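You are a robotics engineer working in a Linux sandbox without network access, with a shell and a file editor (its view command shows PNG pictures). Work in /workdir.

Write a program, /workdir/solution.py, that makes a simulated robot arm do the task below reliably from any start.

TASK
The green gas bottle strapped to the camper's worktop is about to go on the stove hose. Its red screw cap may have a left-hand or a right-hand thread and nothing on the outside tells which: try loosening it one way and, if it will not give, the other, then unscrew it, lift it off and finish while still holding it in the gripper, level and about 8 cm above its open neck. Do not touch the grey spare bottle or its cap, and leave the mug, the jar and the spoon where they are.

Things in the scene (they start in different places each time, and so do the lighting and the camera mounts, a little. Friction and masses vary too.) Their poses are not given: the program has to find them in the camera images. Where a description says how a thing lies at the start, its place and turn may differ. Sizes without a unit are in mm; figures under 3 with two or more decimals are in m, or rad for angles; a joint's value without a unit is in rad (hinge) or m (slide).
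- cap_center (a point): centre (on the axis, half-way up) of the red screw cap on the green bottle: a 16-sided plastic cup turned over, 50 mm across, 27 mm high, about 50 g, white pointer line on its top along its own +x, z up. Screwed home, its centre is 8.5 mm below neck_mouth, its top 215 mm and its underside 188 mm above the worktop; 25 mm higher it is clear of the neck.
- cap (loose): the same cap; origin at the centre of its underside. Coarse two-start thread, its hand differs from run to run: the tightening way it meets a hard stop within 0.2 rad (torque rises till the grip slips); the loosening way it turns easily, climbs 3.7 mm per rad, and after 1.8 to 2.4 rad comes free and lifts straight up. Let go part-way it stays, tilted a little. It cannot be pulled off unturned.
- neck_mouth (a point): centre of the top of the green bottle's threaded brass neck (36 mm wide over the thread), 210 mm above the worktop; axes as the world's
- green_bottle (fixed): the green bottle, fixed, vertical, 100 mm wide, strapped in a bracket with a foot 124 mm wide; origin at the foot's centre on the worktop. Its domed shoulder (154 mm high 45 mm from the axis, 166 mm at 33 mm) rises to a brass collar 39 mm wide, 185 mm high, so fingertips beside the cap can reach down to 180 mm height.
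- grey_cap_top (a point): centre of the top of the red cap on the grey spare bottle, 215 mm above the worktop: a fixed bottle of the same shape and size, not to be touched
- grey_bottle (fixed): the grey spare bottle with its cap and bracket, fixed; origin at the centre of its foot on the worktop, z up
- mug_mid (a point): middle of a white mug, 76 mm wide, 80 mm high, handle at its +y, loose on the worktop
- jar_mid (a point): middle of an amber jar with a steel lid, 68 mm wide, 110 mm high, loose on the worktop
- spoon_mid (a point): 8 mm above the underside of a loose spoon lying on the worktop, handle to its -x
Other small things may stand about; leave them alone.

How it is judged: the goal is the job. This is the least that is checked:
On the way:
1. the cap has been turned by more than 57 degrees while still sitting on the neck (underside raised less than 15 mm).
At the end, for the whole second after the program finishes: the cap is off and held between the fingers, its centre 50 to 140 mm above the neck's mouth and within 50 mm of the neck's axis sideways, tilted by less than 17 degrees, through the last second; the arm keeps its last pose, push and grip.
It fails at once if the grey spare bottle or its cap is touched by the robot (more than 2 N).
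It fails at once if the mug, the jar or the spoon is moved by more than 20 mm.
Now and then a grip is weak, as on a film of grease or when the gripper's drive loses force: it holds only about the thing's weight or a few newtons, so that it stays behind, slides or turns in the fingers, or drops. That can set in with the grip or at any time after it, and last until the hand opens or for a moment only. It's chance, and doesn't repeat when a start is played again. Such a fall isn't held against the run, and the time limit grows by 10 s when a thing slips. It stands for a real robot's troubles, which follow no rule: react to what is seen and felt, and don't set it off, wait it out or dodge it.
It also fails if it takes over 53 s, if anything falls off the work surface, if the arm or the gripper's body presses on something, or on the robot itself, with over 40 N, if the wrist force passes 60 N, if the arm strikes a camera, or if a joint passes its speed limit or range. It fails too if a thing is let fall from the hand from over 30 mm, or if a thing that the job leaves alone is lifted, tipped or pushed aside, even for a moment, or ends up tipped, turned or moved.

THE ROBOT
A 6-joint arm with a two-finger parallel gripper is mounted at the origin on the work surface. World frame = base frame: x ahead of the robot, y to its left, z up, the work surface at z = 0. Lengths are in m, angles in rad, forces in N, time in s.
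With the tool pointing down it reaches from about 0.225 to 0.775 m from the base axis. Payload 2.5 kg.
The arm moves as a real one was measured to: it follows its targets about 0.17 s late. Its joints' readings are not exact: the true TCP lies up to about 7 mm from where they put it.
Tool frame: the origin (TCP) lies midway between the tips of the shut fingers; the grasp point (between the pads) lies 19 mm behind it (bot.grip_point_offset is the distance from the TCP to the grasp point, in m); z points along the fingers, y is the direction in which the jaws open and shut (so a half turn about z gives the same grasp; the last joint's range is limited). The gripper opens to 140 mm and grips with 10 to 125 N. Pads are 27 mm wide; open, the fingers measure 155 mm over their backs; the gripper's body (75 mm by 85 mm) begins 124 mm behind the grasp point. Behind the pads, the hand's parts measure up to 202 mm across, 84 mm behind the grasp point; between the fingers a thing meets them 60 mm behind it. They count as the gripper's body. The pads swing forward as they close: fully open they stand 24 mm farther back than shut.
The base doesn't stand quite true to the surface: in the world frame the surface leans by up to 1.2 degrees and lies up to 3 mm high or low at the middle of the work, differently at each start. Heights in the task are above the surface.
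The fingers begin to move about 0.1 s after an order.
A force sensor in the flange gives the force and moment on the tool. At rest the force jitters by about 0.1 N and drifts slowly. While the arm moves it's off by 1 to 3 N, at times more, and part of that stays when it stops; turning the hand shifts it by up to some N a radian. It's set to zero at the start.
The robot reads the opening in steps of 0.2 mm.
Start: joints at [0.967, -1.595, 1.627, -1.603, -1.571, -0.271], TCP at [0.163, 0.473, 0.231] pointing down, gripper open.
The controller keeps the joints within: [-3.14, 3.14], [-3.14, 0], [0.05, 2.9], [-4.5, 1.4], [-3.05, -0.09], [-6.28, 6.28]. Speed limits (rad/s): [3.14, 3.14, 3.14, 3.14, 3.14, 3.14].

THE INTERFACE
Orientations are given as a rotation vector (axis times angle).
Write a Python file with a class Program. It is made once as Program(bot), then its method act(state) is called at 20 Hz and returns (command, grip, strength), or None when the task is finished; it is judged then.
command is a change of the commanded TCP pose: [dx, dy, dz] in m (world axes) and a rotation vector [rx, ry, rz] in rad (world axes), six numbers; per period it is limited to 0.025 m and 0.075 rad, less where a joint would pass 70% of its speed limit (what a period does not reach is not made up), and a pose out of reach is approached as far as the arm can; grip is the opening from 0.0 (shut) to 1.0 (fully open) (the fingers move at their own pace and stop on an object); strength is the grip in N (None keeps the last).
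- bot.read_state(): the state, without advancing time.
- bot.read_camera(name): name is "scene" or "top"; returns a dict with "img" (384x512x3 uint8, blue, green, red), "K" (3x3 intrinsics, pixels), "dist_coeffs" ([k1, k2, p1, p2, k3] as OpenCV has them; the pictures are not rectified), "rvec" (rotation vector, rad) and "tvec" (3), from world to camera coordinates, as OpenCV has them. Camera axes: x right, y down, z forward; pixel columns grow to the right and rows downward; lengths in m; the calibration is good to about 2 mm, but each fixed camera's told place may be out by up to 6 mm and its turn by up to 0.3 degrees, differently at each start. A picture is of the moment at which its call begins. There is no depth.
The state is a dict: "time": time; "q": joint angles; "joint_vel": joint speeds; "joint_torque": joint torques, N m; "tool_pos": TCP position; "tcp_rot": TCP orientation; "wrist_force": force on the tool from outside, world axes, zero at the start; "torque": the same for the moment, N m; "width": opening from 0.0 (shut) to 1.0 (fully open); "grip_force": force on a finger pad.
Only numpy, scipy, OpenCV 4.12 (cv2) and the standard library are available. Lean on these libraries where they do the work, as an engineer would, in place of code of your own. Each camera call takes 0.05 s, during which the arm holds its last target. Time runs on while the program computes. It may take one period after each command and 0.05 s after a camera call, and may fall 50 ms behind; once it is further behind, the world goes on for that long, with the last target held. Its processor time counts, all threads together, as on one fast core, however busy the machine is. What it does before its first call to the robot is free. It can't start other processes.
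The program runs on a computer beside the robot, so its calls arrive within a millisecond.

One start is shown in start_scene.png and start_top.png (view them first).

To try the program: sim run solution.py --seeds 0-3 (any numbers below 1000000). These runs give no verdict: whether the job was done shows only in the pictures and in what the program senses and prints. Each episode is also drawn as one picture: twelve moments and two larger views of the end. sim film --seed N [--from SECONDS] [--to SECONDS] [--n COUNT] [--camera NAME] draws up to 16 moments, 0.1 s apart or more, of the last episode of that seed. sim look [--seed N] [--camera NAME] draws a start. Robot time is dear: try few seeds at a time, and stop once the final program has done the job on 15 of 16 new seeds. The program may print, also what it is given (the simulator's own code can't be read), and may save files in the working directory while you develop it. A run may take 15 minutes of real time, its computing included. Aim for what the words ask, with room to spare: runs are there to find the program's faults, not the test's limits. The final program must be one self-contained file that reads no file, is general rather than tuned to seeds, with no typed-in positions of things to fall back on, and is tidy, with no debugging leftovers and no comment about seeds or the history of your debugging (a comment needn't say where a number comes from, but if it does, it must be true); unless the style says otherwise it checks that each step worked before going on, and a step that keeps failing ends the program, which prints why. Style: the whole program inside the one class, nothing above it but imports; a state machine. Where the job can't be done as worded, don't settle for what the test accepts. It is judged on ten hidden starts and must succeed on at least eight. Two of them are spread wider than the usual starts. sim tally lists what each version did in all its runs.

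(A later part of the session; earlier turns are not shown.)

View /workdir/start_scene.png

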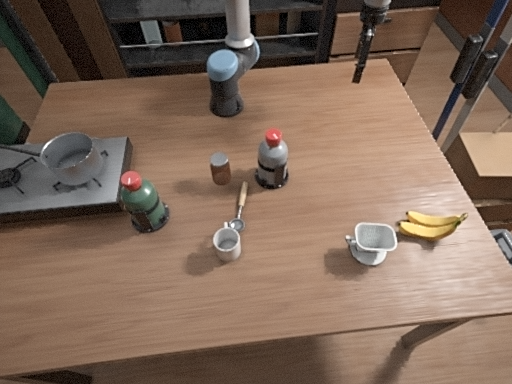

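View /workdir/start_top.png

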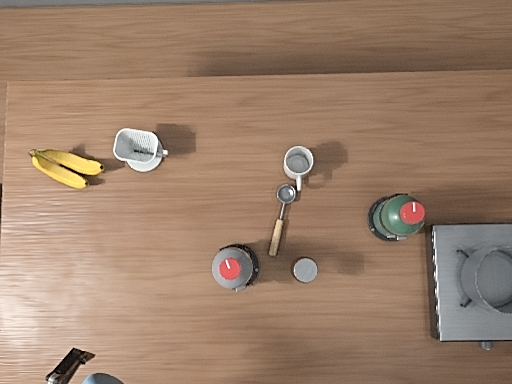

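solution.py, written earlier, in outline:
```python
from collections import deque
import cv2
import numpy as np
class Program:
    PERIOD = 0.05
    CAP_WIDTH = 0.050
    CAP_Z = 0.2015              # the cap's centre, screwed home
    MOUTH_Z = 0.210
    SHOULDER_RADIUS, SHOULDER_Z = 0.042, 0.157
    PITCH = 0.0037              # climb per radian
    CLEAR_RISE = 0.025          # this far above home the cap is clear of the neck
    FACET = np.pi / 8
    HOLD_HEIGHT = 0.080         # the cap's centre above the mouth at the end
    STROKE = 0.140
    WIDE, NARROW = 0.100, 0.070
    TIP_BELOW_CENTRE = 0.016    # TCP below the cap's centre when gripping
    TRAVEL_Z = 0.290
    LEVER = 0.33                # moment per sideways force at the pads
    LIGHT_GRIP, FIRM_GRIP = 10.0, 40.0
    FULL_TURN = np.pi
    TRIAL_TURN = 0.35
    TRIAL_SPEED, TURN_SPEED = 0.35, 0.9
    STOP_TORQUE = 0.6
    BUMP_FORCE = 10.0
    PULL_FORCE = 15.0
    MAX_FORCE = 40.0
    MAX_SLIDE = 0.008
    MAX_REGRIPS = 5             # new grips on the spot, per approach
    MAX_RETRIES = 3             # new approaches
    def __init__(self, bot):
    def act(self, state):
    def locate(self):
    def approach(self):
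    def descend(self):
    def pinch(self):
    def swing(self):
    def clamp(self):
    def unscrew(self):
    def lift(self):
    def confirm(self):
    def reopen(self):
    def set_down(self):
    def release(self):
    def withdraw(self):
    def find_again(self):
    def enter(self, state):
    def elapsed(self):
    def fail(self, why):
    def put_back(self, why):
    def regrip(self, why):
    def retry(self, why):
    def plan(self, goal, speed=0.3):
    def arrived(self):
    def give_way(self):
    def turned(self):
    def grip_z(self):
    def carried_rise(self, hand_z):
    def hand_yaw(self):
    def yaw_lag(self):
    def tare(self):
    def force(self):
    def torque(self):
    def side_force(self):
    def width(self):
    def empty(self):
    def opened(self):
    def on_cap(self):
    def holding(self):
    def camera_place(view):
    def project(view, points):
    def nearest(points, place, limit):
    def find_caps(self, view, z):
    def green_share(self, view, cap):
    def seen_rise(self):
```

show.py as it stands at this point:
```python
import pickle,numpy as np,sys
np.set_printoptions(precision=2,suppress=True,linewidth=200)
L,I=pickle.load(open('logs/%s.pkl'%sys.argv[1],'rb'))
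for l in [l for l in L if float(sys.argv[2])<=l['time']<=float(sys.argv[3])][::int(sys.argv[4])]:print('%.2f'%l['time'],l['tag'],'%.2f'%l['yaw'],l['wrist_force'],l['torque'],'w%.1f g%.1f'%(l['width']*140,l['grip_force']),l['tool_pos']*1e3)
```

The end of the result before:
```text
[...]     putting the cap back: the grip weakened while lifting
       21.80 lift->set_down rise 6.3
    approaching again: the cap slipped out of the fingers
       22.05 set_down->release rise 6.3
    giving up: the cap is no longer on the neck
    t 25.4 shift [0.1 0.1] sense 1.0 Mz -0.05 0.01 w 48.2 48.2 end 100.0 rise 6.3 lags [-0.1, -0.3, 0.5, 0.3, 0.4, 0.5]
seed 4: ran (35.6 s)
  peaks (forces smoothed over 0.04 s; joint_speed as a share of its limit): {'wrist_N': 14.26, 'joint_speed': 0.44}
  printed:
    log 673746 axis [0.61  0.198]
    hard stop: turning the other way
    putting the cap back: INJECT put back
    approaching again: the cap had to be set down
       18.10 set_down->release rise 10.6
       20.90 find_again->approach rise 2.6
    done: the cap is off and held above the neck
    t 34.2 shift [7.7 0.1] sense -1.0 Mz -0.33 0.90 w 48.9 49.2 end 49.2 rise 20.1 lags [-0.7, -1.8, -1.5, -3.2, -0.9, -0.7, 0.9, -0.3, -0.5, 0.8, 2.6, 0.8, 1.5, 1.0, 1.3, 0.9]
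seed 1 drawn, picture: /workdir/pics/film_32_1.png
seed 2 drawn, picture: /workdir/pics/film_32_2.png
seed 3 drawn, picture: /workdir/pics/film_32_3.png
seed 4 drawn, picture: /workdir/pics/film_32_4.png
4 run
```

```bash
cd /workdir; python3 show.py 484707 9.8 16.2 3; cat > ends.py <<'E'
import pickle,cv2,numpy as np,sys
rows=[]
for k in sys.argv[1:]:
    L,I=pickle.load(open('logs/%s.pkl'%k,'rb'));p=[l for l in L if l['grip_force']>5][0]['p']+[0,0,.06]
    S=[(t,c) for n,t,c in I if n=='scene'];gap=[0]+[i for i in range(1,len(S)) if S[i][0]-S[i-1][0]>1]+[len(S)-1]
    gap=(gap+[gap[-1]]*5)[:5];o=[]
    for i in gap:
        t,c=S[i];u=cv2.projectPoints(p,c['rvec'],c['tvec'],c['K'],c['dist_coeffs'])[0].ravel().round()
        m=cv2.resize(cv2.getRectSubPix(c['img'],(61,61),tuple(u)),None,fx=6,fy=6,interpolation=2);cv2.putText(m,'%.1f'%t,(5,20),0,.6,(255,255,255));o.append(m)
    rows.append(np.hstack(o))
cv2.imwrite('m0.png',np.vstack(rows))
E
python3 ends.py 396594 883739 484707 673746
```

View /workdir/m0.png

```text
9.80 pinch 0.39 [ 0.34 -1.17 -0.12] [-0.05 -0.   -0.01] w58.1 g0.0 [ 504.04 -280.95  185.49]
9.95 pinch 0.39 [ 0.23 -1.15  0.11] [-0.03  0.02 -0.  ] w52.0 g0.0 [ 504.03 -280.94  185.52]
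10.10 pinch 0.39 [ 0.62 -0.41  1.29] [ 0.14  0.05 -0.  ] w50.3 g10.0 [ 504.09 -280.92  185.6 ]
10.25 pinch 0.39 [-0.01 -0.8   0.3 ] [ 0.01  0.03 -0.02] w50.3 g10.4 [ 504.07 -280.93  185.57]
10.40 clamp 0.39 [ 0.2  -1.12 -0.05] [-0.05  0.   -0.01] w50.8 g2.5 [ 504.03 -280.95  185.51]
10.55 clamp 0.39 [ 0.15 -1.05 -0.07] [-0.05  0.01 -0.01] w50.8 g2.4 [ 504.04 -280.95  185.52]
10.70 clamp 0.39 [ 0.31 -1.08  0.26] [-0.04  0.02 -0.01] w50.8 g2.4 [ 504.03 -280.94  185.51]
10.85 clamp 0.39 [ 0.48 -1.13 -0.15] [-0.04  0.01 -0.01] w50.8 g2.4 [ 504.03 -280.94  185.51]
11.00 reopen 0.39 [ 0.53 -0.97  0.04] [-0.04 -0.   -0.01] w60.7 g0.0 [ 504.05 -280.95  185.52]
11.15 pinch 0.39 [ 0.44 -1.24  0.14] [-0.04 -0.01 -0.01] w69.9 g0.0 [ 504.03 -280.94  185.5 ]
11.30 pinch 0.39 [ 0.26 -1.15 -0.23] [-0.05  0.   -0.01] w66.0 g0.0 [ 504.04 -280.95  185.5 ]
11.45 pinch 0.39 [ 0.24 -0.62 -0.07] [-0.05  0.   -0.  ] w60.0 g0.0 [ 504.04 -280.94  185.5 ]
11.60 pinch 0.39 [ 0.17 -1.42 -0.28] [-0.05 -0.   -0.01] w54.0 g0.0 [ 504.04 -280.94  185.51]
11.75 pinch 0.39 [-0.21 -1.1   1.15] [-0.    0.07 -0.01] w50.3 g10.1 [ 504.08 -280.99  185.63]
11.90 pinch 0.39 [-0.18 -1.07  1.12] [ 0.    0.07 -0.01] w50.3 g10.1 [ 504.07 -280.99  185.63]
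12.05 clamp 0.39 [ 0.19 -1.16 -0.22] [-0.05  0.   -0.02] w49.9 g2.4 [ 504.04 -280.96  185.53]
12.20 clamp 0.39 [-0.15 -1.08 -0.14] [-0.06 -0.   -0.01] w49.9 g2.2 [ 504.04 -280.95  185.52]
12.35 clamp 0.39 [ 0.38 -0.89  0.01] [-0.05  0.   -0.02] w49.9 g2.2 [ 504.04 -280.95  185.51]
12.50 clamp 0.39 [ 0.17 -1.04  0.22] [-0.05 -0.   -0.01] w49.9 g2.2 [ 504.04 -280.95  185.52]
12.65 reopen 0.39 [ 0.18 -1.01 -0.15] [-0.05 -0.   -0.02] w49.9 g2.2 [ 504.05 -280.97  185.52]
12.80 pinch 0.39 [ 0.38 -0.95 -0.29] [-0.05 -0.   -0.01] w69.9 g0.0 [ 504.03 -280.95  185.51]
12.95 pinch 0.39 [ 0.33 -0.96 -0.5 ] [-0.04  0.   -0.01] w68.1 g0.0 [ 504.03 -280.95  185.5 ]
13.10 pinch 0.39 [ 0.13 -1.05 -0.06] [-0.05  0.01  0.  ] w62.1 g0.0 [ 504.04 -280.95  185.51]
13.25 pinch 0.39 [ 0.49 -1.01 -0.06] [-0.05  0.01 -0.01] w56.1 g0.0 [ 504.04 -280.94  185.5 ]
13.40 pinch 0.39 [ 0.19 -0.74  0.59] [ 0.04  0.04 -0.01] w50.3 g4.4 [ 504.04 -280.92  185.5 ]
13.55 pinch 0.39 [ 0.32 -0.69  0.85] [ 0.01 -0.   -0.01] w49.8 g10.5 [ 504.07 -280.96  185.59]
13.70 pinch 0.39 [ 0.48 -0.97 -0.18] [-0.07 -0.05 -0.01] w49.8 g4.4 [ 504.04 -280.94  185.52]
13.85 clamp 0.39 [ 0.16 -1.2   0.02] [-0.04 -0.02 -0.  ] w49.9 g3.2 [ 504.05 -280.95  185.52]
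14.00 clamp 0.39 [-0.03 -0.99  0.13] [-0.05 -0.02 -0.  ] w49.9 g3.2 [ 504.05 -280.96  185.53]
14.15 clamp 0.39 [ 0.37 -0.97 -0.15] [-0.05 -0.01 -0.  ] w49.9 g3.2 [ 504.04 -280.96  185.51]
14.30 clamp 0.39 [ 0.28 -1.18  0.01] [-0.04 -0.03 -0.01] w49.9 g3.2 [ 504.04 -280.94  185.5 ]
14.45 reopen 0.39 [ 0.04 -0.86 -0.21] [-0.04  0.01 -0.01] w59.7 g0.0 [ 504.04 -280.94  185.5 ]
14.60 pinch 0.39 [-0.08 -0.97 -0.23] [-0.06  0.   -0.01] w69.9 g0.0 [ 504.03 -280.94  185.5 ]
14.75 pinch 0.39 [ 0.3  -0.88 -0.35] [-0.04  0.   -0.01] w66.0 g0.0 [ 504.03 -280.94  185.51]
14.90 pinch 0.39 [-0.08 -1.11 -0.3 ] [-0.05  0.   -0.01] w60.0 g0.0 [ 504.03 -280.95  185.52]
15.05 pinch 0.39 [ 0.13 -1.35 -0.17] [-0.05  0.   -0.01] w54.0 g0.0 [ 504.02 -280.94  185.49]
15.20 pinch 0.39 [ 0.47 -0.99  0.48] [ 0.02 -0.01 -0.01] w49.8 g10.5 [ 504.06 -280.95  185.57]
15.35 pinch 0.39 [ 0.23 -0.86  0.54] [0.   0.01 0.  ] w49.8 g10.5 [ 504.06 -280.96  185.57]
15.50 clamp 0.39 [ 0.74 -0.52  2.57] [ 0.   -0.09 -0.01] w48.2 g40.1 [ 504.19 -281.04  185.81]
15.65 clamp 0.39 [ 0.83 -0.67  2.41] [-0.02 -0.07  0.  ] w48.2 g40.1 [ 504.2  -281.04  185.82]
15.80 unscrew 0.45 [ 0.46 -0.97  2.36] [-0.01 -0.03 -0.02] w48.2 g40.1 [ 504.17 -281.04  185.82]
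15.95 unscrew 0.50 [-0.01 -0.31  2.84] [ 0.18  0.17 -0.03] w48.2 g40.1 [ 504.11 -280.98  185.83]
16.10 unscrew 0.55 [-0.05 -0.1   2.63] [ 0.17  0.18 -0.03] w48.2 g40.2 [ 504.12 -280.96  185.91]
```

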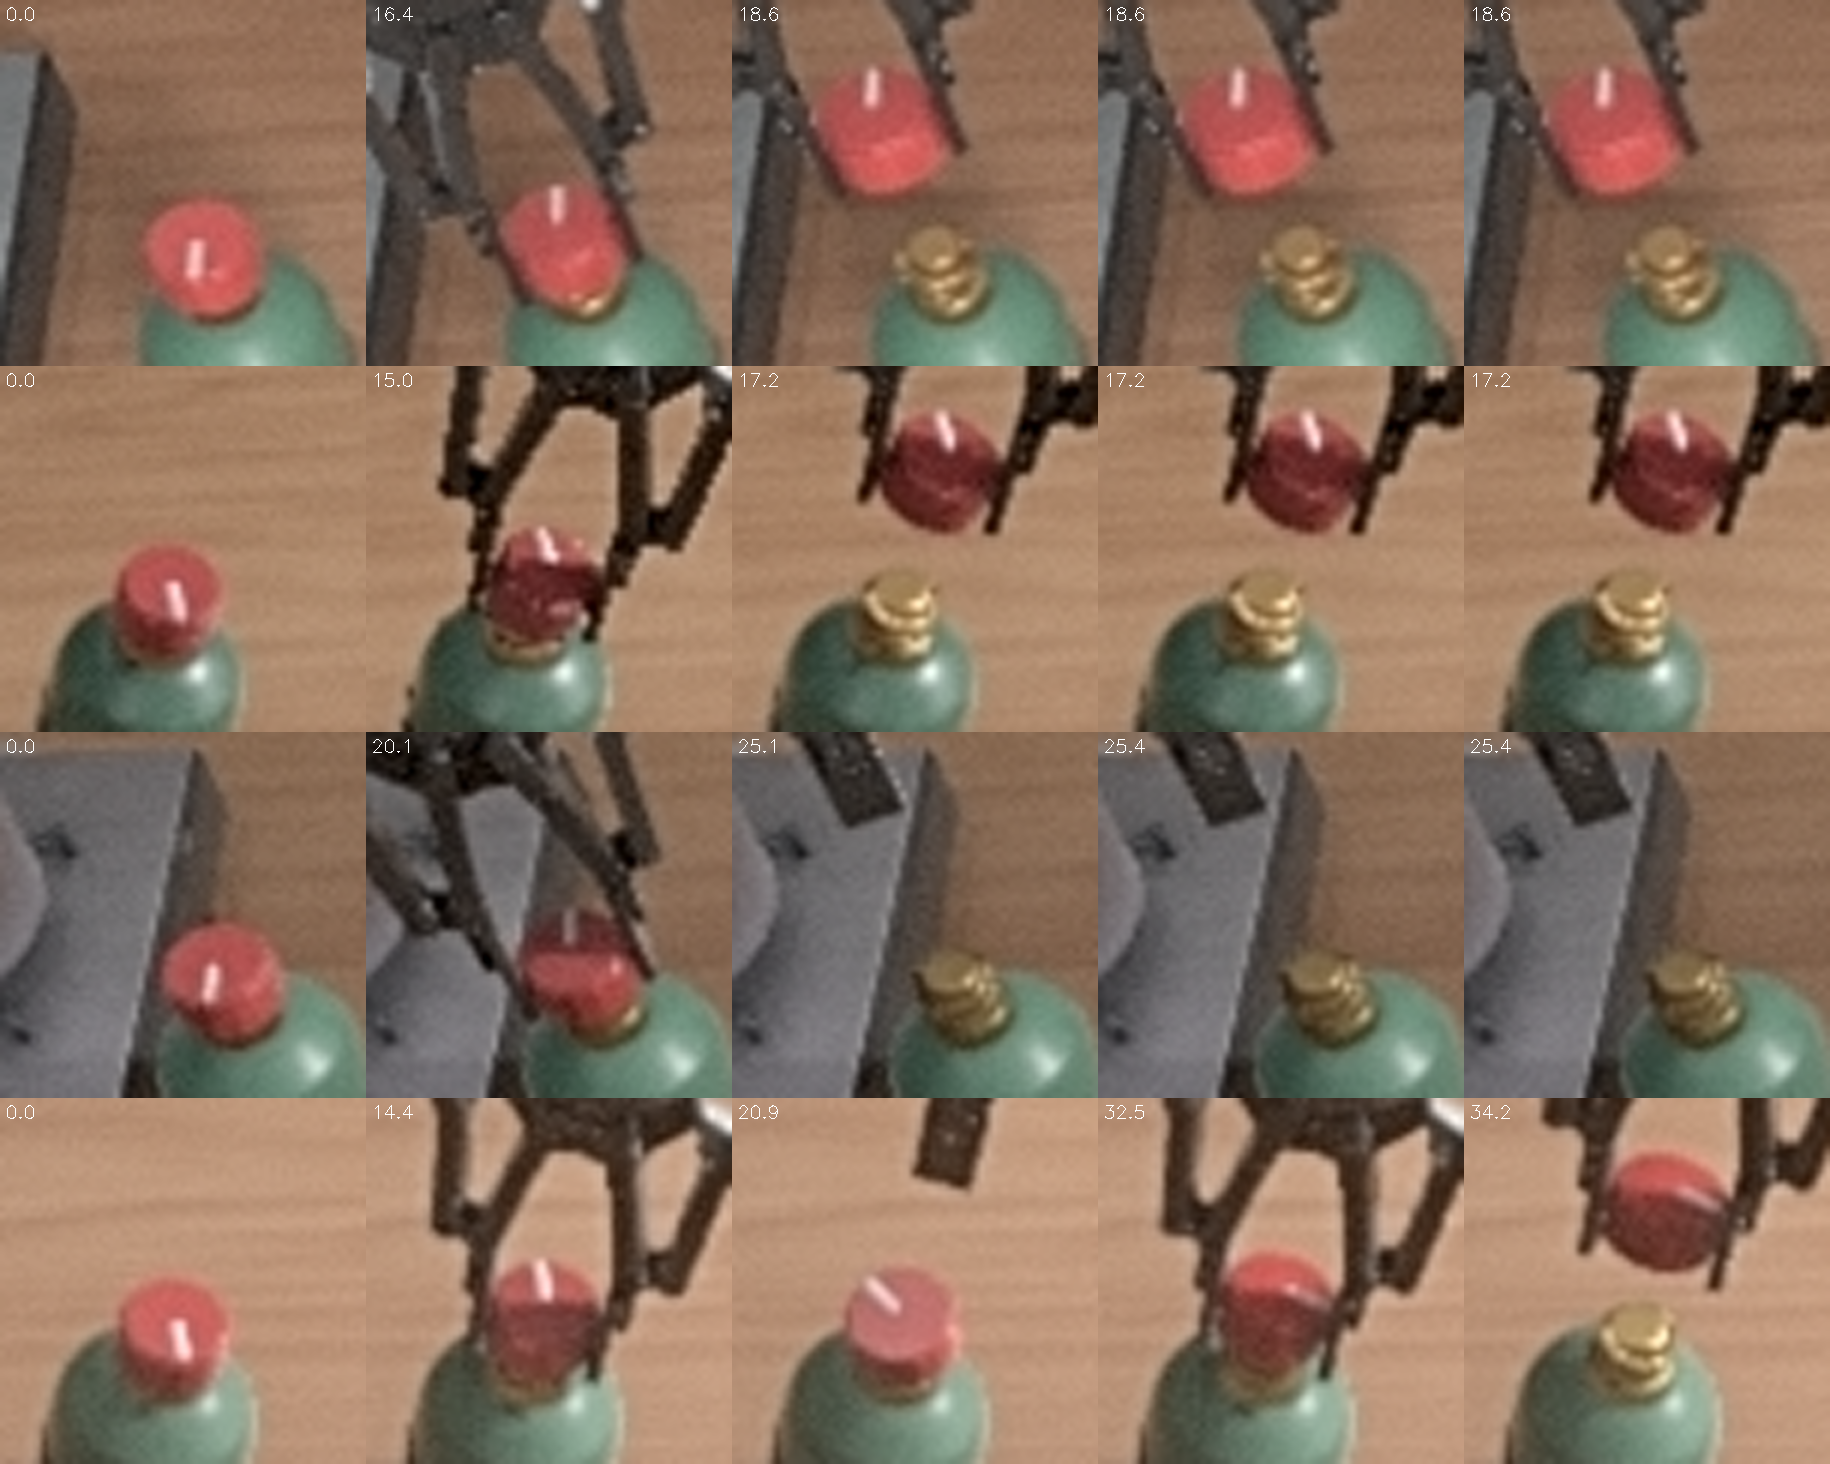

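```bash
cd /workdir; cat > fit.py <<'E'
import pickle,cv2,numpy as np,sys
from scipy.optimize import least_squares
from scipy.spatial.transform import Rotation as Ro
from solution import Program as P
p=P(None);Z=8;W=41
def fit(c,guess):
    pt=P.nearest(p.find_caps(c,guess[2]),guess,.05);u0=P.project(c,pt[None])[0].round()
    im=cv2.getRectSubPix(c['img'],(W,W),tuple(u0)).astype('f4');b,g,r=cv2.split(im)
    return pt,u0,im
def draw(c,pt,u0,im,tilt,S=10):
    m=cv2.resize(im,None,fx=S,fy=S,interpolation=2).clip(0,255).astype('u1')
    d=P.camera_place(c)-pt;d[2]=0;d/=np.linalg.norm(d);ax=np.cross([0,0,1],d);R=Ro.from_rotvec(ax*np.radians(tilt))
    a=np.linspace(0,6.283,33)
    for z in(.0135,-.0135):
        q=(P.project(c,pt+R.apply(np.c_[.0255*np.cos(a),.0255*np.sin(a),0*a+z]))-u0+W//2+.5)*S
        if z>0: cv2.polylines(m,[q.astype('i4')],1,(0,255,255),1,16)
        else:
            for x in q: cv2.circle(m,tuple(x.astype(int)),1,(255,255,0),-1)
    q=(P.project(c,pt+R.apply([[0,0,.0135]]))-u0+W//2+.5)*S;cv2.circle(m,tuple(q[0].astype(int)),3,(255,0,0),-1)
    cv2.putText(m,str(tilt),(5,25),0,.8,(255,255,255),2);return m
rows=[]
for spec in sys.argv[1:]:
    k,t,z=spec.split(':');L,I=pickle.load(open('logs/%s.pkl'%k,'rb'));g=[l for l in L if l['grip_force']>5][0]['p'].copy();g[2]=float(z)
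    S=[(tt,c) for n,tt,c in I if n=='scene' and abs(tt-float(t))<.16];c=dict(S[-1][1]);c['img']=np.mean([x['img'] for _,x in S[-2:]],0).astype('u1')
    f=fit(c,g);rows.append(np.hstack([draw(c,*f,t) for t in(-15,0,15)]))
cv2.imwrite('m0.png',np.vstack(rows))
E
python3 fit.py 673746:0:.2015 673746:20.9:.207 673746:34.2:.29 883739:17.2:.29
```

View /workdir/m0.png

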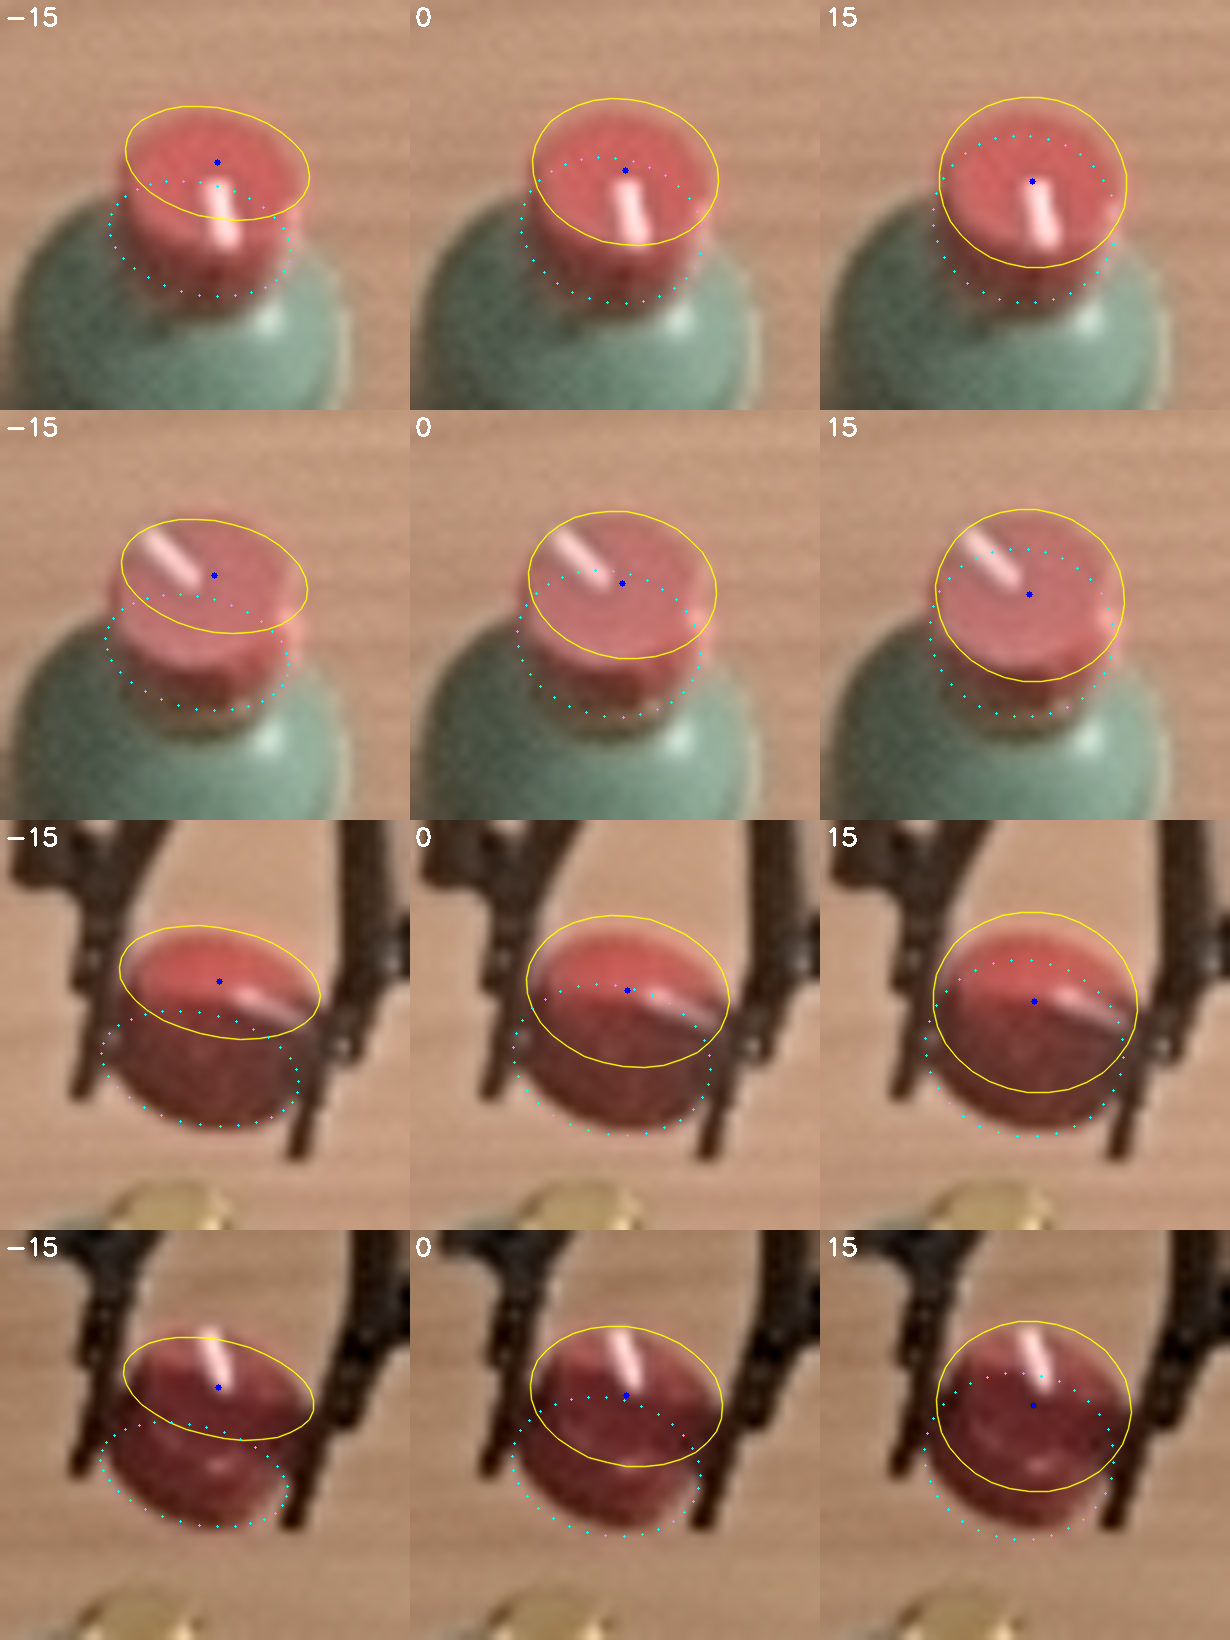

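```bash
cd /workdir; cat > tilt.txt <<'E'
    dropped=False
    def inject(s,st,r):
        n=s.state.__name__
        if not s.dropped:
            if s.key in(673746,484707) and n=='confirm': s.put_back('INJECT put back');s.dropped=-1
            if s.key==396594 and n=='unscrew' and s.turned()>2.9: s.regrip('INJECT late');s.dropped=-1
        return r
Mid=Program
class Program(Mid):
    g=None
    def show(s):
        def go(d,n):
            for w in np.diff(.5-.5*np.cos(np.linspace(0,np.pi,n+1))): yield np.array(d)*w
        yaw=np.copysign(np.pi/2,s.pose[3])
        yield from go([*([.58,.05,.58]-s.pose[:3]),0,0,yaw-s.pose[3]],50)
        yield from go([0,0,0,0,-np.pi/2,0],50)
        for i in range(10): yield np.zeros(6)
        pickle.dump((s.st,[s.bot.b.read_camera('top') for i in range(3)]),open('/workdir/logs/tilt%d.pkl'%s.key,'wb'))
    def act(s,st):
        s.st=st
        if s.g is None:
            r=super().act(st)
            if r is not None: return r
            s.g=s.show()
        d=next(s.g,None)
        return None if d is None else (list(d),0.,40.)
E
cat solution.py wrap.txt tilt.txt > dev_tilt.py; sim run dev_tilt.py --seeds 1,3,4 | grep -v drawn
cat > tv.py <<'E'
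import pickle,cv2,numpy as np,glob
from solution import Program as P
o=[]
for f in sorted(glob.glob('logs/tilt*')):
    st,C=pickle.load(open(f,'rb'));c=C[0];R=cv2.Rodrigues(st['tcp_rot'])[0];p=st['tool_pos']-R[:,2]*.016
    u=P.project(c,p[None])[0].round();m=cv2.resize(cv2.getRectSubPix(np.mean([x['img'] for x in C],0).astype('u1'),(61,61),tuple(u)),None,fx=10,fy=10,interpolation=2)
    for z in(-.03,.03):
        q=((P.project(c,[p+R[:,2]*z+R[:,0]*x for x in(-.04,.04)])-u+30.5)*10).astype('i4');cv2.polylines(m,[q],0,(0,255,255),1,16)
    cv2.putText(m,f,(5,20),0,.6,(255,255,255));o.append(m)
cv2.imwrite('m0.png',np.hstack(o))
E
python3 tv.py
```

View /workdir/m0.png

```text
seed 1: ran (26.15 s)
  peaks (forces smoothed over 0.04 s; joint_speed as a share of its limit): {'wrist_N': 13.74, 'joint_speed': 0.63}
  printed:
    log 396594 axis [ 0.494 -0.219]
    hard stop: turning the other way
    gripping again: INJECT late
    done: the cap is off and held above the neck
    t 19.1 shift [ 3.4 -4.9] sense -1.0 Mz -0.32 0.97 w 48.4 51.0 end 51.0 rise 11.1 lags [0.1, 0.5, 0.7, 0.8, 0.7, 2.5, 2.7, 3.3, 3.6, 3.5]
seed 3: ran (42.1 s)
  peaks (forces smoothed over 0.04 s; joint_speed as a share of its limit): {'wrist_N': 4.95, 'joint_speed': 0.63}
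  printed:
    log 484707 axis [ 0.504 -0.281]
    putting the cap back: INJECT put back
    approaching again: the cap had to be set down
       18.90 set_down->release rise 6.2
       21.70 find_again->approach rise 8.5
    done: the cap is off and held above the neck
    t 35.1 shift [2.7 2.1] sense 1.0 Mz -0.05 0.03 w 48.6 50.3 end 50.3 rise 14.1 lags [0.4, -0.6, 0.3, -0.1, 1.4, 0.5, 0.4, 2.2, -0.2, 1.2, -0.3, 0.5, 1.7, 2.0, 2.5, 2.4, 2.4, 2.3]
seed 4: ran (41.25 s)
  peaks (forces smoothed over 0.04 s; joint_speed as a share of its limit): {'wrist_N': 14.26, 'joint_speed': 0.59}
  printed:
    log 673746 axis [0.61  0.198]
    hard stop: turning the other way
    putting the cap back: INJECT put back
    approaching again: the cap had to be set down
       18.10 set_down->release rise 10.6
       20.90 find_again->approach rise 2.6
    done: the cap is off and held above the neck
    t 34.2 shift [7.5 0.3] sense -1.0 Mz -0.33 0.90 w 48.9 49.6 end 49.6 rise 21.1 lags [-0.7, -1.8, -1.5, -3.2, -0.9, -0.7, 0.9, -0.8, -0.9, 1.7, 1.5, 2.2, 2.0, 1.5, 0.6]
3 run
```

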